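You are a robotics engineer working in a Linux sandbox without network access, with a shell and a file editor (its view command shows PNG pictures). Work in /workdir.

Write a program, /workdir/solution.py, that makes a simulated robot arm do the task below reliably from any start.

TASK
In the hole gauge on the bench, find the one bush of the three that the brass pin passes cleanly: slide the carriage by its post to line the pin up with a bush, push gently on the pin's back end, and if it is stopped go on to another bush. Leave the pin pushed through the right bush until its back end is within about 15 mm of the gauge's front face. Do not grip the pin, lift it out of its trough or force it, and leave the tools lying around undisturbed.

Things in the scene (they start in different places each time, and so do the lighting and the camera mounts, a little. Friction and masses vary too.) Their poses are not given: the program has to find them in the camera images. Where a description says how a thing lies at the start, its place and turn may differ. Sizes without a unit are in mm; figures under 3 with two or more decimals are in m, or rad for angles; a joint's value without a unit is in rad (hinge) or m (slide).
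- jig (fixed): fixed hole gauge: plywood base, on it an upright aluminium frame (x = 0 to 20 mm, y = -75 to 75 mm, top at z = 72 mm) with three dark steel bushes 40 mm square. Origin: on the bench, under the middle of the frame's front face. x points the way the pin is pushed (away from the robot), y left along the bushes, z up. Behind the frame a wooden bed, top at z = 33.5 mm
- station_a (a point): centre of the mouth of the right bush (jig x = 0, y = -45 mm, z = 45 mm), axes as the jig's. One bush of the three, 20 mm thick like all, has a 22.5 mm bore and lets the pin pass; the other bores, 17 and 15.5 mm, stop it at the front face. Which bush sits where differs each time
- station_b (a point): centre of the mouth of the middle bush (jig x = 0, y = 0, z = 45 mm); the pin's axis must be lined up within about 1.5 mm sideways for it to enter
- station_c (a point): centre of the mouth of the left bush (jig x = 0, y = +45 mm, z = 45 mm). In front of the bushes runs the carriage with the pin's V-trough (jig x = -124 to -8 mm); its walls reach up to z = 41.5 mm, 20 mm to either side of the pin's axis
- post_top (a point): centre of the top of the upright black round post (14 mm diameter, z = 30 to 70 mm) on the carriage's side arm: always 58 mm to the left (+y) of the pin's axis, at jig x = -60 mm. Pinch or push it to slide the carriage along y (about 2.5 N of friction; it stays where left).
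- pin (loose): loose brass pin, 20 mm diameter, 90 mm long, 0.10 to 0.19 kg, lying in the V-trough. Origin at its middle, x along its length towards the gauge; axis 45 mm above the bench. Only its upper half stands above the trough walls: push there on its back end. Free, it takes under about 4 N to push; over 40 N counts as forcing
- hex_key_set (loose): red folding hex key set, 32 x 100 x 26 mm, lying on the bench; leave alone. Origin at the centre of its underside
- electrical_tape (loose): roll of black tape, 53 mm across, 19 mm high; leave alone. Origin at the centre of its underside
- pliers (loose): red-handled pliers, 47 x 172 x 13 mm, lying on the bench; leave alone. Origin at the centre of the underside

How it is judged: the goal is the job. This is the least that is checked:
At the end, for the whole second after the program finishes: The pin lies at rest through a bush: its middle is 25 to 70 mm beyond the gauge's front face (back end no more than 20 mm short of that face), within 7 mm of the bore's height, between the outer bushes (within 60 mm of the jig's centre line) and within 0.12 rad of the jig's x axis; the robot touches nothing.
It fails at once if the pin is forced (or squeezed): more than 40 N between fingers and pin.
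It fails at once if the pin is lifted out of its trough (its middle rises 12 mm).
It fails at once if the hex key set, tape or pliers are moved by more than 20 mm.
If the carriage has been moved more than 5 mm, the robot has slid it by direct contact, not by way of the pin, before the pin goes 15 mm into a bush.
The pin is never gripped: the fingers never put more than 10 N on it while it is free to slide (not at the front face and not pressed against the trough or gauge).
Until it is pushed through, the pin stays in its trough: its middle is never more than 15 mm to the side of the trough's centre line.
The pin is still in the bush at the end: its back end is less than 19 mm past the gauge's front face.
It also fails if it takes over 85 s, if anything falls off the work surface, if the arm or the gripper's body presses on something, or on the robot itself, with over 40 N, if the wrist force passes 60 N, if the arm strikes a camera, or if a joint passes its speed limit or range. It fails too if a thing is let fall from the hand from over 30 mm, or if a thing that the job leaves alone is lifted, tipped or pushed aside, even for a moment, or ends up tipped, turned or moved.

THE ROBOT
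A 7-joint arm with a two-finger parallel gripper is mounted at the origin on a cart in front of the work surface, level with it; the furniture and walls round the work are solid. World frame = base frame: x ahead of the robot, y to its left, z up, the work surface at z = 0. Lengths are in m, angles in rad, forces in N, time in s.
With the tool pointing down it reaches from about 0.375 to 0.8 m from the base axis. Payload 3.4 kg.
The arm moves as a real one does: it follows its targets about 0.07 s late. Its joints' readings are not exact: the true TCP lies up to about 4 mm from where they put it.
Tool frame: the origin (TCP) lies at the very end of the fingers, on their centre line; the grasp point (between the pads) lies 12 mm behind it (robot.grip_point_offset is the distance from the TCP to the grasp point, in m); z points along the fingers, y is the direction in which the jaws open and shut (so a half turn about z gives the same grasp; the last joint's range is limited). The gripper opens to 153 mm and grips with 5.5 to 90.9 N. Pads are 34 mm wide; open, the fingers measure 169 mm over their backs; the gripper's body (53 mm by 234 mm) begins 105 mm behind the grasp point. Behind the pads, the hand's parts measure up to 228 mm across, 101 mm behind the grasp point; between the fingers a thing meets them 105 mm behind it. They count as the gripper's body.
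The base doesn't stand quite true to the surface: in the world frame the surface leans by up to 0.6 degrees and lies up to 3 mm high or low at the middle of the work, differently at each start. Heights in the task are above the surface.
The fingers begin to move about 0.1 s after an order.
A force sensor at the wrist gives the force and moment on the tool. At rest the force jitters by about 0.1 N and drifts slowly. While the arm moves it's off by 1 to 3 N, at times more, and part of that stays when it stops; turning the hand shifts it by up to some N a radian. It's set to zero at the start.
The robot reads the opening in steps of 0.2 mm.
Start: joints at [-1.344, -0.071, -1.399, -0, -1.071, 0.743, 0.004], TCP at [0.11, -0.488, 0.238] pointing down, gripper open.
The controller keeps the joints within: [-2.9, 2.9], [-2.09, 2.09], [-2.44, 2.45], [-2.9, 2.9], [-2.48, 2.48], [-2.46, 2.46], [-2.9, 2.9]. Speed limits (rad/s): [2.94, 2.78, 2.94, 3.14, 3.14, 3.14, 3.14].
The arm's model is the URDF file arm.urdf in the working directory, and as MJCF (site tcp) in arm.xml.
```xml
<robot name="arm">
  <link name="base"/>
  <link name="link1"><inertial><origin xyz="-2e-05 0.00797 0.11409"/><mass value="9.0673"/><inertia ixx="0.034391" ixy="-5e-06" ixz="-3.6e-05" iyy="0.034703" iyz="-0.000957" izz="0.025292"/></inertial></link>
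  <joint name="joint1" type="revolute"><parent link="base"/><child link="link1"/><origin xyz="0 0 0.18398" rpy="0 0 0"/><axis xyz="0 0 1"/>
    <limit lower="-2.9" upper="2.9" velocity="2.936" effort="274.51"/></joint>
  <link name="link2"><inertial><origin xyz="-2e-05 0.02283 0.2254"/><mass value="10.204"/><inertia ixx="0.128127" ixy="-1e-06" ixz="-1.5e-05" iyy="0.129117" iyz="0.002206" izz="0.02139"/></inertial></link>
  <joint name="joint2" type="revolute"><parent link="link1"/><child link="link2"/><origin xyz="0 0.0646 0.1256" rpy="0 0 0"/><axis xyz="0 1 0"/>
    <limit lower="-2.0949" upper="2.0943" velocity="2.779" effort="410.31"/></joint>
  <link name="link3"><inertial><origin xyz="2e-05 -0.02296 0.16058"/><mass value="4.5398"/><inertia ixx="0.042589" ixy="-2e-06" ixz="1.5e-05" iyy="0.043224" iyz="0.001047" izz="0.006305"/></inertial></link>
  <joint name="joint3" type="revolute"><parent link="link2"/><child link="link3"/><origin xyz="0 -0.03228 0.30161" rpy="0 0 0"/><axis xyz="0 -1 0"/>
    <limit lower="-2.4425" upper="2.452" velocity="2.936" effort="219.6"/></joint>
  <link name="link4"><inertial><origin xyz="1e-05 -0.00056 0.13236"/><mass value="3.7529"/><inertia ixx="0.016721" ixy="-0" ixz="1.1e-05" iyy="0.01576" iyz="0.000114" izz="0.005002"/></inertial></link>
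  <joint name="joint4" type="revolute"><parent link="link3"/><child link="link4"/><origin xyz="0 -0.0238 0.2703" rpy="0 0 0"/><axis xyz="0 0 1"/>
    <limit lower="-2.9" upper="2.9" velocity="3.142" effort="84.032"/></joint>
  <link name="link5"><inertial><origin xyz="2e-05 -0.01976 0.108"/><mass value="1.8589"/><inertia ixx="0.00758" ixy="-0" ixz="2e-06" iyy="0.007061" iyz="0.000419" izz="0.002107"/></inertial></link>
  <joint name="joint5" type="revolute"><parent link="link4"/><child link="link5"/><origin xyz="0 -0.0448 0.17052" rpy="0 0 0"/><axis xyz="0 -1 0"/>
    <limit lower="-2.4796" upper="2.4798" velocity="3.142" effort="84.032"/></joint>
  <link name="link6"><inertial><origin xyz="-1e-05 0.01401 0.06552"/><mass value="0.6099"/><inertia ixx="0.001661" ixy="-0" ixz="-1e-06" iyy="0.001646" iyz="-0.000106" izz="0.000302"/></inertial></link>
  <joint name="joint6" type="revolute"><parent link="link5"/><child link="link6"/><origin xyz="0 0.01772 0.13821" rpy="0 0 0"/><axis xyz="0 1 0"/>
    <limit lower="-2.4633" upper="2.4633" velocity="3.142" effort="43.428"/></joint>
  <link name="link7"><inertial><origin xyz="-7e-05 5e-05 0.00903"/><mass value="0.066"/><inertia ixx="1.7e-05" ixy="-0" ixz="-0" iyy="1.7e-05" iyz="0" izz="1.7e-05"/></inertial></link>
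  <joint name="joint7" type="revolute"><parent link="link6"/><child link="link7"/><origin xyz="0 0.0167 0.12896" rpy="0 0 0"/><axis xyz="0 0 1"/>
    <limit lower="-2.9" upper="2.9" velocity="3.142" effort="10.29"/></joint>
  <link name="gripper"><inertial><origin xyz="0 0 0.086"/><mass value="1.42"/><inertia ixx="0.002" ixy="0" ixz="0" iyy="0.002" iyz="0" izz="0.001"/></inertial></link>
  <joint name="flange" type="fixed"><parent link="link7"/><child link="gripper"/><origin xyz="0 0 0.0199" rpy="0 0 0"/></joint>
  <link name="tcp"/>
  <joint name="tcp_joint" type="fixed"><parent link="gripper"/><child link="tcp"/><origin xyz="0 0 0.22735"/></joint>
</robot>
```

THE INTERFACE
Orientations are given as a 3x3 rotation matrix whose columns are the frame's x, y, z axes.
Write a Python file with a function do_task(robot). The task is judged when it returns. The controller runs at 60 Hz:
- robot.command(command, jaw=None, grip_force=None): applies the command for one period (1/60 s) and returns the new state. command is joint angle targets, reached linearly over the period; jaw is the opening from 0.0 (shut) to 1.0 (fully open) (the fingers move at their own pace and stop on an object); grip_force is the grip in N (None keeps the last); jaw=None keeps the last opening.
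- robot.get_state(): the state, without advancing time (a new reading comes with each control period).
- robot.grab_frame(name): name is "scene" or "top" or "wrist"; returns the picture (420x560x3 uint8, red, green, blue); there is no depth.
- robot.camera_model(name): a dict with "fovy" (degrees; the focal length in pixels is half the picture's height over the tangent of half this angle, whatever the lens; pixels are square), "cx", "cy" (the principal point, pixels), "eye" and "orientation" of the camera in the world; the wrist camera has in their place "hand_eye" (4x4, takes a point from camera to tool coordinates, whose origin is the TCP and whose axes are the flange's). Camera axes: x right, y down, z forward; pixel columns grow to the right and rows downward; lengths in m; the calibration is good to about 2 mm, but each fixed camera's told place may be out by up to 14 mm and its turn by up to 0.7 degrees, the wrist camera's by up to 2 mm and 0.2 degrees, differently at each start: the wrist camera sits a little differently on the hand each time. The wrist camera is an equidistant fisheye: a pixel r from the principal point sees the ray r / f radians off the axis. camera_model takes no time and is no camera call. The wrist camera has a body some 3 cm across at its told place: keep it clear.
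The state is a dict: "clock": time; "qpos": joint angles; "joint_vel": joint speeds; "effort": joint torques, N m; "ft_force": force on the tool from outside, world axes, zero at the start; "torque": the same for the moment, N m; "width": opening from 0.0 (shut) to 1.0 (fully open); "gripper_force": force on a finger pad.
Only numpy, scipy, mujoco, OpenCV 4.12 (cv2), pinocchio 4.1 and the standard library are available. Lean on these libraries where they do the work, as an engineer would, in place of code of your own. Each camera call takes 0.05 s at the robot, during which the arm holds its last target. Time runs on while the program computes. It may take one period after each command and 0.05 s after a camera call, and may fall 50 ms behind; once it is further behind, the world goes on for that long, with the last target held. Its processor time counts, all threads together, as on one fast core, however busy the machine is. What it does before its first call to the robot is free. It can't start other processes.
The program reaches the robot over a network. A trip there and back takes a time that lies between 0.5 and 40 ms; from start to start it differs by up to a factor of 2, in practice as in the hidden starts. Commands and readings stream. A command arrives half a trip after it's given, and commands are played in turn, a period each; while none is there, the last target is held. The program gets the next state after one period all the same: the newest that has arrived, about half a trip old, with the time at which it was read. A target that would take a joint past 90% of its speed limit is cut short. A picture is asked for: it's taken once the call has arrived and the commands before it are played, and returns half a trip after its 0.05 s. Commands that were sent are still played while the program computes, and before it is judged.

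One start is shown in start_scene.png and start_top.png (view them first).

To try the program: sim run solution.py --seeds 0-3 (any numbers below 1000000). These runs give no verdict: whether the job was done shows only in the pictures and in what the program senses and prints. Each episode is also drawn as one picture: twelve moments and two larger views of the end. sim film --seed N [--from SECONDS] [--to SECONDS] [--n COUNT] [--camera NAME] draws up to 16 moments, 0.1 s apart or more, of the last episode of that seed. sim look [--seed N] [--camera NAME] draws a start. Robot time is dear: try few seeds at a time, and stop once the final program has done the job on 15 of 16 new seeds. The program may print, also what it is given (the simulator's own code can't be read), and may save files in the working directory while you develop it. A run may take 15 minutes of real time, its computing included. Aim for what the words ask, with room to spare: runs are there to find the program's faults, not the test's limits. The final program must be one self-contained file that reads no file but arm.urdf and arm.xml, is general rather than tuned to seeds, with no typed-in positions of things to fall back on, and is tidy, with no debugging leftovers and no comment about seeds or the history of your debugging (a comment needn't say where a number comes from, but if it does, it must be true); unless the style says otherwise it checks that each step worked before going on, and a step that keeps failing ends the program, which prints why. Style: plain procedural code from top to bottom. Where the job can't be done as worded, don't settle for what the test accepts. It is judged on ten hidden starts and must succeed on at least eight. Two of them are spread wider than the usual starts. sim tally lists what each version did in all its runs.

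View /workdir/start_scene.png

View /workdir/start_top.png

```bash
cd /workdir; ls -la; cat arm.xml; sim --help; nproc
```

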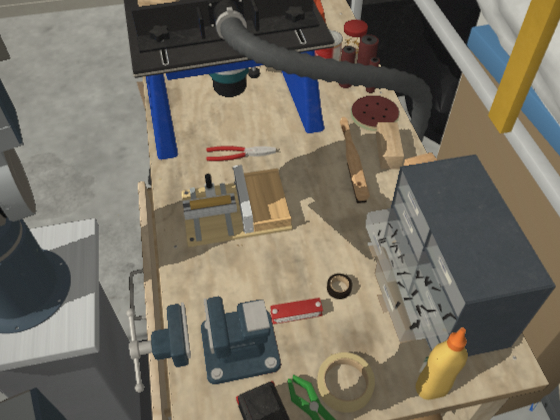

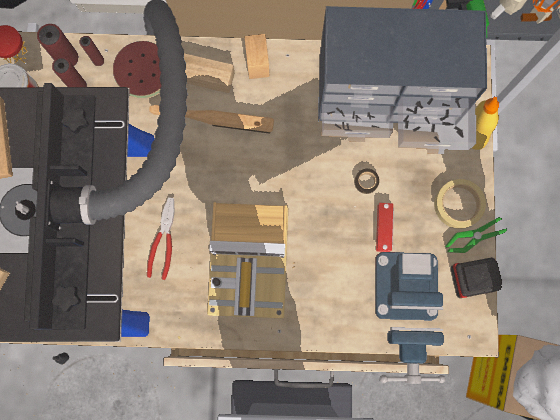

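```text
total 716
drwxr-xr-x  3 agent agent   4096 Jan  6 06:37 .
drwxr-xr-x 23 root  root    4096 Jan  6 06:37 ..
-rw-r--r--  1 agent agent   3488 Jan  1  1970 arm.urdf
-rw-r--r--  1 agent agent   2423 Jan  1  1970 arm.xml
drwxr-xr-x  2 agent agent   4096 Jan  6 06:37 pics
-rw-r--r--  1 agent agent 326341 Jan  1  1970 start_scene.png
-rw-r--r--  1 agent agent 384509 Jan  1  1970 start_top.png
<mujoco model="arm">
  <compiler angle="radian" eulerseq="XYZ"/>
  <worldbody>
    <body name="link1" pos="0 0 0.18398" euler="0 0 0">
      <joint name="joint1" axis="0 0 1" range="-2.9 2.9" armature="11.5"/>
      <inertial pos="-2e-05 0.00797 0.11409" mass="9.0673" fullinertia="0.034391 0.034703 0.025292 -5e-06 -3.6e-05 -0.000957"/>
      <body name="link2" pos="0 0.0646 0.1256" euler="0 0 0">
        <joint name="joint2" axis="0 1 0" range="-2.0949 2.0943" armature="19.7"/>
        <inertial pos="-2e-05 0.02283 0.2254" mass="10.204" fullinertia="0.128127 0.129117 0.02139 -1e-06 -1.5e-05 0.002206"/>
        <body name="link3" pos="0 -0.03228 0.30161" euler="0 0 0">
          <joint name="joint3" axis="0 -1 0" range="-2.4425 2.452" armature="10.8"/>
          <inertial pos="2e-05 -0.02296 0.16058" mass="4.5398" fullinertia="0.042589 0.043224 0.006305 -2e-06 1.5e-05 0.001047"/>
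          <body name="link4" pos="0 -0.0238 0.2703" euler="0 0 0">
            <joint name="joint4" axis="0 0 1" range="-2.9 2.9" armature="1.33"/>
            <inertial pos="1e-05 -0.00056 0.13236" mass="3.7529" fullinertia="0.016721 0.01576 0.005002 -0 1.1e-05 0.000114"/>
            <body name="link5" pos="0 -0.0448 0.17052" euler="0 0 0">
              <joint name="joint5" axis="0 -1 0" range="-2.4796 2.4798" armature="0.683"/>
              <inertial pos="2e-05 -0.01976 0.108" mass="1.8589" fullinertia="0.00758 0.007061 0.002107 -0 2e-06 0.000419"/>
              <body name="link6" pos="0 0.01772 0.13821" euler="0 0 0">
                <joint name="joint6" axis="0 1 0" range="-2.4633 2.4633" armature="0.244"/>
                <inertial pos="-1e-05 0.01401 0.06552" mass="0.6099" fullinertia="0.001661 0.001646 0.000302 -0 -1e-06 -0.000106"/>
                <body name="link7" pos="0 0.0167 0.12896" euler="0 0 0">
                  <joint name="joint7" axis="0 0 1" range="-2.9 2.9" armature="0.0309"/>
                  <inertial pos="-7e-05 5e-05 0.00903" mass="0.066" fullinertia="1.7e-05 1.7e-05 1.7e-05 -0 -0 0"/>
                  <body name="gripper" pos="0 0 0.0199" euler="0 0 0">
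                    <inertial pos="0 0 0.086" mass="1.42" diaginertia="0.002 0.002 0.001"/>
                    <site name="tcp" pos="0 0 0.22735"/>
                  </body>
                </body>
              </body>
            </body>
          </body>
        </body>
      </body>
    </body>
  </worldbody>
</mujoco>usage: sim [-h] {run,look,film,tally} ...

positional arguments:
  {run,look,film,tally}

options:
  -h, --help            show this help message and exit
4
```

```bash
cd /workdir; sim run --help; sim look --help; sim film --help; for s in 1 2 3 4 5 6; do sim look --seed $s --camera top; done; sim look --seed 1 --camera wrist; ls pics
```

```text
usage: sim run [-h] [--seeds SEEDS] [--film] program

positional arguments:
  program

options:
  -h, --help     show this help message and exit
  --seeds SEEDS
  --film
usage: sim look [-h] [--seed SEED] [--camera CAMERA]

options:
  -h, --help       show this help message and exit
  --seed SEED
  --camera CAMERA
usage: sim film [-h] [--seed SEED] [--from START] [--to STOP] [--n N]
                [--camera CAMERA]

options:
  -h, --help       show this help message and exit
  --seed SEED
  --from START
  --to STOP
  --n N
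  --camera CAMERA
picture: /workdir/pics/look_1.png
picture: /workdir/pics/look_2.png
picture: /workdir/pics/look_3.png
picture: /workdir/pics/look_4.png
picture: /workdir/pics/look_5.png
picture: /workdir/pics/look_6.png
picture: /workdir/pics/look_7.png
look_1.png
look_2.png
look_3.png
look_4.png
look_5.png
look_6.png
look_7.png
```

```bash
cd /workdir; python3 -c "
import cv2,numpy as np
im=[cv2.imread(f'pics/look_{i}.png') for i in range(1,7)]
print(im[0].shape)
cv2.imwrite('m.png',np.vstack([np.hstack(im[:3]),np.hstack(im[3:])]))"
```

View /workdir/m.png

View /workdir/pics/look_7.png

```text
(420, 560, 3)
```

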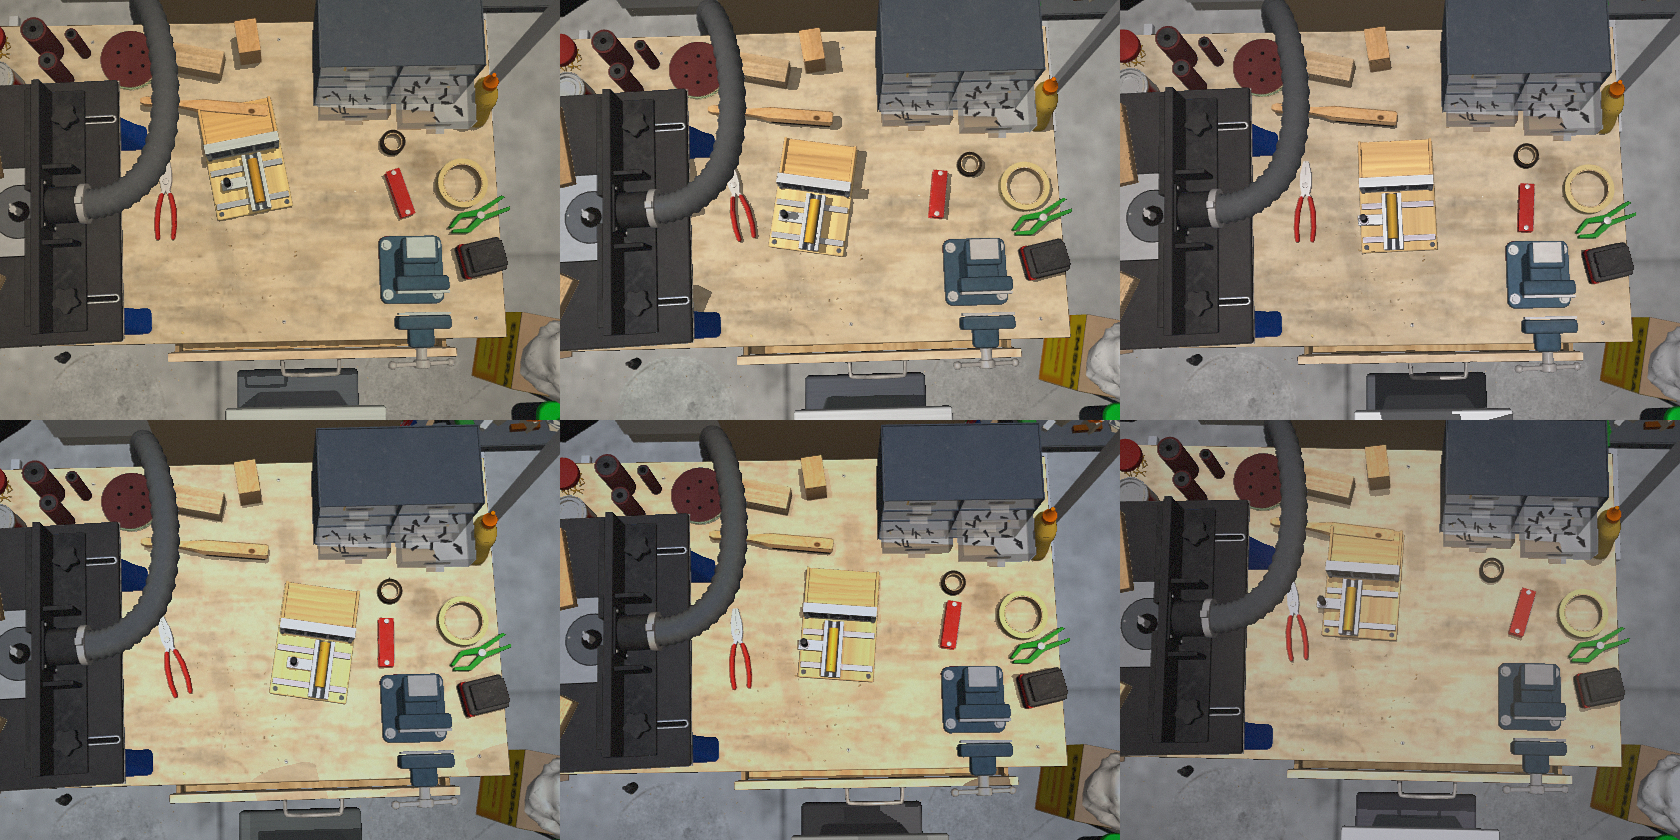

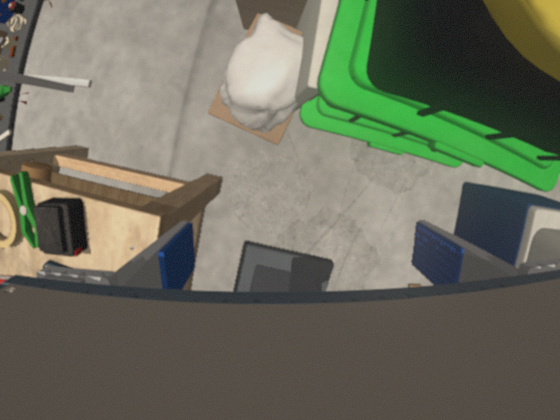

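```bash
cd /workdir; mkdir -p d; cat > p0.py <<'E'
import numpy as np, cv2, pickle
def do_task(robot):
    np.set_printoptions(precision=4,suppress=True)
    for n in ("scene","top","wrist"):
        print(n,robot.camera_model(n))
    print(robot.get_state(), robot.grip_point_offset, [a for a in dir(robot) if a[0]!='_'])
    pickle.dump({n:(robot.camera_model(n),robot.grab_frame(n)) for n in ("scene","top","wrist")},open('d/p0.pkl','wb'))
E
sim run p0.py --seeds 1; ls d pics
python3 -c "
import mujoco,numpy as np
m=mujoco.MjModel.from_xml_path('arm.xml');d=mujoco.MjData(m);d.qpos[:]=[-1.344, -0.071, -1.399, -0, -1.071, 0.743, 0.004];mujoco.mj_forward(m,d);print(d.site_xpos,d.site_xmat.reshape(3,3),d.xpos)"
```

```text
seed 1: ran (1.51 s)
  peaks (forces smoothed over 0.04 s; joint_speed as a share of its limit): {'wrist_N': 0.04, 'joint_speed': 0.0}
  printed:
    scene {'fovy': 41.689355771264175, 'cx': 281.27795091248566, 'cy': 208.0025550809582, 'eye': array([ 0.4175, -0.6734,  0.9765]), 'orientation': array([[ 0.9766, -0.1718,  0.1297],
           [-0.2151, -0.7547,  0.6198],
           [-0.0086, -0.6332, -0.774 ]])}
    top {'fovy': 34.9577488912106, 'cx': 284.6433222544283, 'cy': 215.42461070901567, 'eye': array([0.3435, 0.0545, 1.3615]), 'orientation': array([[-0.0188, -0.991 ,  0.1325],
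           [-0.9998,  0.0188, -0.0019],
           [-0.0006, -0.1326, -0.9912]])}
    wrist {'fovy': 65.70646984690485, 'cx': 272.661173461371, 'cy': 210.04375252575977, 'hand_eye': array([[-0.0011,  0.9787,  0.2054, -0.0672],
           [-1.    , -0.001 , -0.0007,  0.0246],
           [-0.0005, -0.2054,  0.9787, -0.2067],
           [ 0.    ,  0.    ,  0.    ,  1.    ]])}
    {'clock': 0.0, 'qpos': array([-1.3443, -0.0705, -1.3995,  0.0001, -1.0712,  0.7428,  0.0037]), 'joint_vel': array([-0.0013, -0.0001,  0.0017,  0.0015,  0.0007,  0.0013,  0.0006]), 'effort': array([  0.291 , -37.2639,  41.2572,  -1.7115,   3.2352,   0.0356,
             0.0117]), 'ft_force': array([0., 0., 0.]), 'torque': array([ 0.0058, -0.0134,  0.004 ]), 'gripper_force': 0.0, 'width': 0.9993198168737736} 0.0115 ['Unreachable', 'camera_model', 'command', 'get_state', 'grab_frame', 'grip_point_offset']
1 run
d:
p0.pkl

pics:
look_1.png
look_2.png
look_3.png
look_4.png
look_5.png
look_6.png
look_7.png
[[ 0.11057087 -0.48741786  0.23837937]] [[-2.20957676e-01  9.75283393e-01 -9.15947096e-05]
 [ 9.75283312e-01  2.20957695e-01  3.96914976e-04]
 [ 4.07343140e-04 -1.62938125e-06 -9.99999917e-01]] [[ 0.          0.          0.        ]
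 [ 0.          0.          0.18398   ]
 [ 0.06294571  0.01452577  0.30958   ]
 [ 0.02668123  0.02811578  0.61043011]
 [ 0.06248689 -0.2328889   0.67541506]
 [ 0.05605215 -0.40424241  0.71641112]
 [ 0.09433298 -0.4913223   0.61458934]
 [ 0.11059351 -0.487516    0.48562935]
 [ 0.11059169 -0.4875081   0.46572935]]
```

```bash
cd /workdir; cat > lib.py <<'E'
import numpy as np, cv2, mujoco, pickle
from scipy.spatial.transform import Rotation as Rot
M=mujoco.MjModel.from_xml_path('arm.xml');D=mujoco.MjData(M)
def fk(q):
    D.qpos[:]=q;mujoco.mj_kinematics(M,D);return D.site_xpos[0].copy(),D.site_xmat[0].reshape(3,3).copy()
QREF=np.array([0,0.0,-1.5,0,-1.5,0,0])
def ik(p,R,q,n=30):
    q=q.copy();J=np.zeros((6,7))
    for i in range(n):
        a,b=fk(q);mujoco.mj_comPos(M,D);mujoco.mj_jacSite(M,D,J[:3],J[3:],0)
        e=np.r_[p-a,Rot.from_matrix(R@b.T).as_rotvec()]
        if np.linalg.norm(e)<1e-6:break
        dq=J.T@np.linalg.solve(J@J.T+1e-5*np.eye(6),e)
        q+=dq*min(1,0.3/np.abs(dq).max())
    return q
def down(yaw,pitch=0):
    return Rot.from_euler('z',yaw).as_matrix()@Rot.from_euler('y',-pitch).as_matrix()@np.diag([-1.,1,-1])
E
python3 -c "
from lib import *
np.set_printoptions(precision=3,suppress=True)
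d=pickle.load(open('d/p0.pkl','rb'));c,im=d['top']
f=210/np.tan(np.radians(c['fovy'])/2)
def bp(u,v,z):
    r=c['orientation']@np.array([(u-c['cx'])/f,(v-c['cy'])/f,1]);return c['eye']+r*(z-c['eye'][2])/r[2]
print(bp(204,151,.072),bp(277,138,.072),bp(227,182,.07))
print('vise',bp(380,236,0),bp(380,303,0),'router',bp(125,200,.2),'cab',bp(315,120,0.05),'hose',bp(175,130,.3))
print(bp(240,235,0.07),bp(360,210,.07))
q0=np.array([-1.344, -0.071, -1.399, -0, -1.071, 0.743, 0.004])
p0,R0=fk(q0);print(np.arctan2(-R0[1,0],-R0[0,0]))
for p in [(0.4,0,0.25),(0.4,0,.047),(0.55,0.1,0.047),(0.7,0.1,0.047),(0.33,0.1,0.15)]:
    q=q0.copy();q[0]=0;q=ik(np.array(p),down(0),q,100);print(p,q,fk(q)[0])
cv2.imwrite('m.png',np.hstack([cv2.resize(im[80:240,170:330,::-1],None,fx=5,fy=5,interpolation=cv2.INTER_CUBIC),cv2.resize(cv2.imread('start_top.png')[180:340,170:330],None,fx=5,fy=5,interpolation=cv2.INTER_CUBIC)]))
"
```

View /workdir/m.png

```text
[0.647 0.209 0.072] [0.671 0.064 0.072] [0.585 0.164 0.07 ]
vise [ 0.479 -0.143  0.   ] [ 0.343 -0.138  0.   ] router [0.532 0.333 0.2  ] cab [ 0.712 -0.013  0.05 ] hose [0.63  0.229 0.3  ]
[0.479 0.14  0.07 ] [ 0.524 -0.096  0.07 ]
-1.348000000331859
(0.4, 0, 0.25) [ 0.005 -0.354 -1.598 -0.    -1.217  0.68   0.005] [0.4  0.   0.25]
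(0.4, 0, 0.047) [ 0.005 -0.296 -1.971 -0.    -1.101  0.366  0.005] [0.4   0.    0.047]
(0.55, 0.1, 0.047) [ 0.183  0.176 -1.541 -0.    -0.893  0.532  0.183] [0.55  0.1   0.047]
(0.7, 0.1, 0.047) [ 0.145  0.602 -1.051 -0.    -0.712  0.777  0.145] [0.7   0.1   0.047]
(0.33, 0.1, 0.15) [ 0.3   -0.532 -1.922 -0.    -1.269  0.482  0.3  ] [0.33 0.1  0.15]
```

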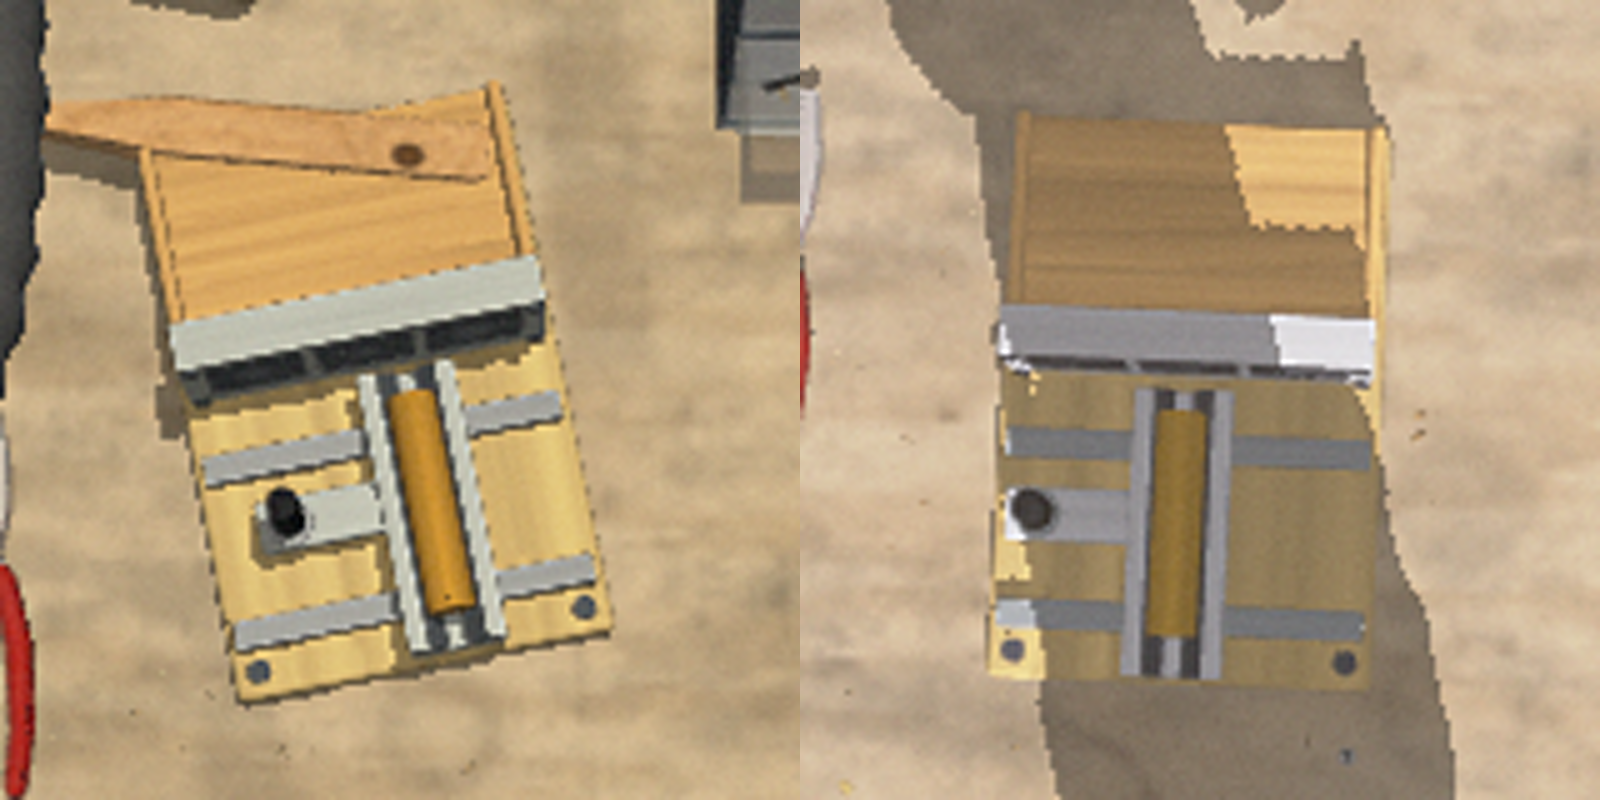

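```bash
cd /workdir; python3 -c "
from lib import *
d=pickle.load(open('d/p0.pkl','rb'))
cv2.imwrite('m.png',np.hstack([cv2.resize(d[n][1][:,:,::-1],None,fx=1.7,fy=1.7,interpolation=cv2.INTER_CUBIC) for n in ('scene','top')]))
def ray(c,u,v):
    f=210/np.tan(np.radians(c['fovy'])/2);return c['orientation']@np.array([(u-c['cx'])/f,(v-c['cy'])/f,1])
def pr(c,p):
    f=210/np.tan(np.radians(c['fovy'])/2);x=c['orientation'].T@(p-c['eye']);return np.array([c['cx'],c['cy']])+f*x[:2]/x[2]
S=cv2.resize(d['scene'][1][:,:,::-1],None,fx=2,fy=2)
for uv in [(85,205),(120,198),(150,165),(165,110),(163,60),(124,85),(124,335)]:
    r=ray(d['top'][0],*uv);e=d['top'][0]['eye']
    for z in np.arange(0,.5,.1):
        p=e+r*(z-e[2])/r[2];a=pr(d['scene'][0],p)*2
        cv2.putText(S,str(round(z*10)),tuple(a.astype(int).tolist()),0,.5,(0,255,0),1);cv2.circle(S,tuple(a.astype(int).tolist()),2,(0,0,255))
        print(uv,p.round(3))
cv2.imwrite('m.png',S)
"
```

View /workdir/m.png

```text
(85, 205) [0.555 0.464 0.   ]
(85, 205) [0.539 0.433 0.1  ]
(85, 205) [0.524 0.403 0.2  ]
(85, 205) [0.508 0.373 0.3  ]
(85, 205) [0.493 0.343 0.4  ]
(120, 198) [0.568 0.391 0.   ]
(120, 198) [0.552 0.367 0.1  ]
(120, 198) [0.535 0.342 0.2  ]
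(120, 198) [0.519 0.317 0.3  ]
(120, 198) [0.502 0.292 0.4  ]
(150, 165) [0.637 0.33  0.   ]
(150, 165) [0.615 0.31  0.1  ]
(150, 165) [0.594 0.29  0.2  ]
(150, 165) [0.572 0.269 0.3  ]
(150, 165) [0.551 0.249 0.4  ]
(165, 110) [0.754 0.299 0.   ]
(165, 110) [0.724 0.281 0.1  ]
(165, 110) [0.694 0.263 0.2  ]
(165, 110) [0.664 0.245 0.3  ]
(165, 110) [0.633 0.227 0.4  ]
(163, 60) [0.864 0.304 0.   ]
(163, 60) [0.826 0.286 0.1  ]
(163, 60) [0.787 0.267 0.2  ]
(163, 60) [0.749 0.249 0.3  ]
(163, 60) [0.711 0.231 0.4  ]
(124, 85) [0.81  0.386 0.   ]
(124, 85) [0.776 0.362 0.1  ]
(124, 85) [0.742 0.338 0.2  ]
(124, 85) [0.707 0.313 0.3  ]
(124, 85) [0.673 0.289 0.4  ]
(124, 335) [0.289 0.38  0.   ]
(124, 335) [0.293 0.356 0.1  ]
(124, 335) [0.297 0.332 0.2  ]
(124, 335) [0.301 0.308 0.3  ]
(124, 335) [0.305 0.284 0.4  ]
```

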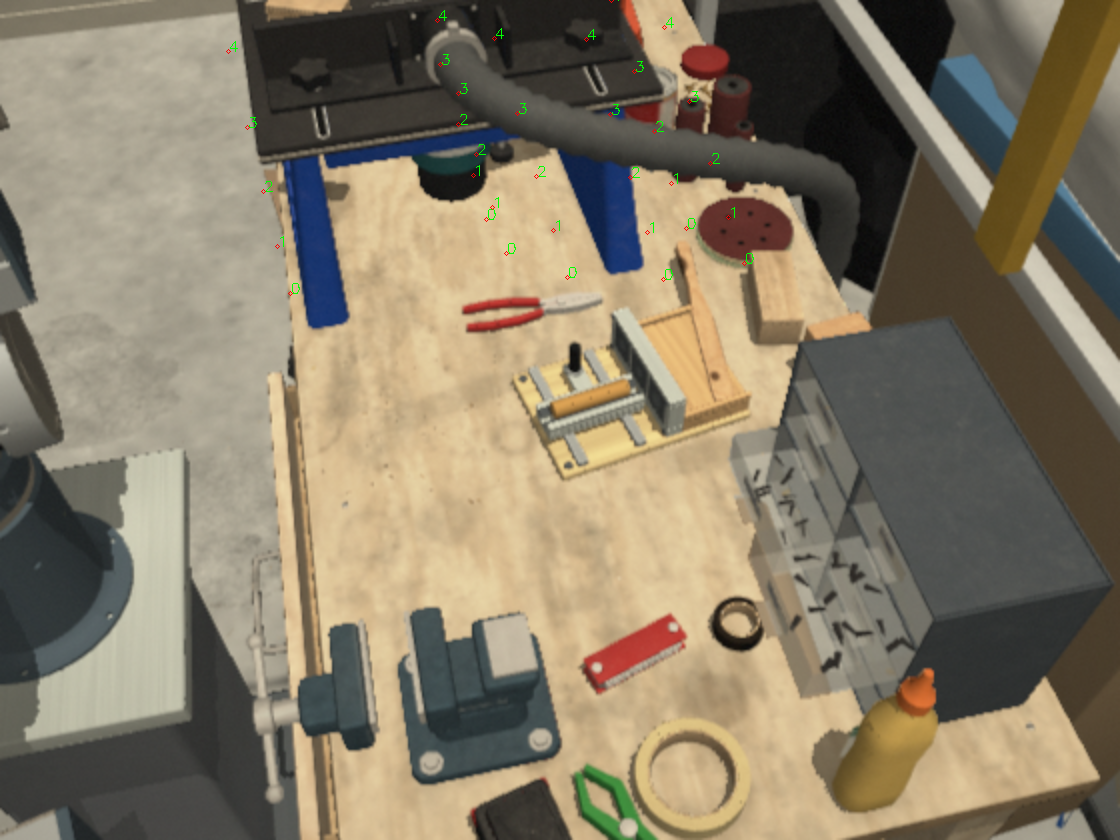

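```bash
cd /workdir; cat >> lib.py <<'E'
def rz(a): return Rot.from_euler('z',a).as_matrix()
def project(cam,P):
    X=(P-cam['eye'])@cam['orientation'];f=210/np.tan(np.radians(cam['fovy'])/2)
    if 'hand_eye' in cam:
        r=np.hypot(X[...,0],X[...,1])+1e-12;s=np.arctan2(r,X[...,2])/r
    else: s=1/X[...,2]
    return X[...,:2]*(f*s)[...,None]+[cam['cx'],cam['cy']]
def wristcam(cm,q):
    p,R=fk(q);c=dict(cm);H=cm['hand_eye'];c['eye']=p+R@H[:3,3];c['orientation']=R@H[:3,:3];return c
def yellow(im):
    f=im.astype(np.float32)+8
    return ((f[...,0]+f[...,1])/2-f[...,2])/f.max(2)
def template(yaw,c,step):
    n=int(0.16/step);g=np.arange(-n,n+1)*step
    X,Y=np.meshgrid(g,g,indexing='ij');x=np.cos(yaw)*X+np.sin(yaw)*Y-0.02;y=-np.sin(yaw)*X+np.cos(yaw)*Y
    T=np.zeros(x.shape,np.float32)
    def box(x0,x1,y0,y1,v):T[(x>x0)&(x<x1)&(y>y0)&(y<y1)]=v
    box(-.125,.07,-.075,.075,.3)
    box(0,.022,-.075,.075,-1);box(-.124,-.008,c-.02,c+.02,-1);box(-.07,-.05,c,c+.068,-1);box(-.105,-.02,c-.01,c+.01,1.5)
    m=T!=0;T[m]-=T[m].mean()
    return T/np.linalg.norm(T)
def coarse(im,cam,lo,hi,yaws,step=.003):
    gx=np.arange(lo[0]-.16,hi[0]+.16,step);gy=np.arange(lo[1]-.16,hi[1]+.16,step)
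    X,Y=np.meshgrid(gx,gy,indexing='ij');uv=project(cam,np.dstack([X,Y,0*X+.05])).astype(np.float32)
    F=cv2.remap(yellow(im),uv,None,cv2.INTER_LINEAR,borderMode=cv2.BORDER_REPLICATE)
    res=[]
    for yaw in yaws:
        for c in np.arange(-.048,.049,.008):
            T=template(yaw,c,step);r=cv2.matchTemplate(F,T,cv2.TM_CCORR);i,j=np.unravel_index(r.argmax(),r.shape);n=len(T)//2
            res.append((r[i,j],gx[i+n]+.02*np.cos(yaw),gy[j+n]+.02*np.sin(yaw),yaw,c))
    return max(res)
E
python3 -c "
from lib import *
import time
d=pickle.load(open('d/p0.pkl','rb'));c=d['top'][0];o=[]
for f in [f'pics/look_{i}.png' for i in range(1,7)]+['start_top.png']:
    im=cv2.imread(f)[...,::-1];t=time.time();r=coarse(im,c,(.35,-.15),(.8,.25),np.arange(-.5,.51,.05));print(np.round(r,3),time.time()-t)
"
cat > p1.py <<'E'
exec(open('lib.py').read())
def do_task(robot):
    np.set_printoptions(precision=4,suppress=True)
    s,x,y,yaw,c=coarse(robot.grab_frame('top'),robot.camera_model('top'),(.35,-.15),(.8,.25),np.arange(-.5,.51,.05));print(s,x,y,yaw,c)
    q=robot.get_state()['qpos'].copy();o=np.array([x,y,0]);J=rz(yaw)
    def hand(roll,pitch):
        return J@Rot.from_euler('yx',[-pitch,roll]).as_matrix()@np.array([[0,1,0],[1,0,0],[0,0,-1.]])
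    def mj(q1,T,jaw):
        nonlocal q
        for t in np.linspace(0,1,int(T*60)):robot.command(q+(q1-q)*t**3*(10-15*t+6*t*t),jaw)
        q=q1
        for i in range(20):st=robot.command(q)
        return st
    p,R=fk(q);mj(ik(p+[0,0,.07],R,q),.7,1)
    out=[]
    qs=np.array([0,0,-1.5,0,-1,.6,-1.57])
    for k,(p,ro,pi,jaw) in enumerate([((-.06,.03,.14),0,0,1),((-.06,.04,.10),0,0,1),((-.06,.04,.10),.35,0,1),((-.05,.02,.10),0,.5,1),((-.05,.02,.10),0,.5,0),((-.12,0,.09),0,.2,0)]):
        q1=ik(o+J@np.array(p),hand(ro,pi),qs if k==0 else q,100);print(q1)
        st=mj(q1,3 if k==0 else 1.2,jaw);out.append((wristcam(robot.camera_model('wrist'),st['qpos']),robot.grab_frame('wrist')))
    pickle.dump((o,yaw,c,out),open('d/p1.pkl','wb'))
    I=[a[1][...,::-1] for a in out];cv2.imwrite('m.png',np.vstack([np.hstack(I[:3]),np.hstack(I[3:])]))
E
sim run p1.py --seeds 3
```

View /workdir/m.png

```text
[ 7.033  0.651  0.134  0.15  -0.016] 0.45324182510375977
[ 7.905  0.573  0.116 -0.15  -0.008] 0.4816250801086426
[7.104 0.576 0.072 0.05  0.008] 0.44446754455566406
[ 7.993  0.519 -0.013 -0.15  -0.016] 0.509981632232666
[ 8.512e+00  5.550e-01  6.300e-02 -1.000e-01  8.000e-03] 0.42856502532958984
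[ 6.089  0.642  0.138 -0.1    0.016] 0.3963501453399658
[ 6.42   0.447  0.13  -0.05   0.   ] 0.4125673770904541
seed 3: ran (13.97 s, 0.17 s of it while the program computed)
  peaks (forces smoothed over 0.04 s; joint_speed as a share of its limit): {'wrist_N': 1.64, 'joint_speed': 0.35}
  printed:
    7.326892 0.5969750052078996 0.053999583385413885 0.04999999999999982 0.016
    [ 0.1535  0.0667 -1.4641  0.     -0.9841  0.6267  1.6743]
    [ 0.1718  0.0909 -1.5198 -0.     -0.9584  0.5725  1.6926]
    [-0.1384  0.114  -1.5444  0.3436 -0.9701  0.5825  1.3641]
    [ 0.2    -0.4794 -2.1166 -0.0847 -0.9716  0.0391  1.7477]
    [ 0.2    -0.4794 -2.1166 -0.0847 -0.9716  0.0391  1.7477]
    [ 0.1183 -0.3343 -1.9346 -0.0139 -1.0662  0.2755  1.6409]
seed 3 drawn, picture: /workdir/pics/film_2_3.png
1 run
```

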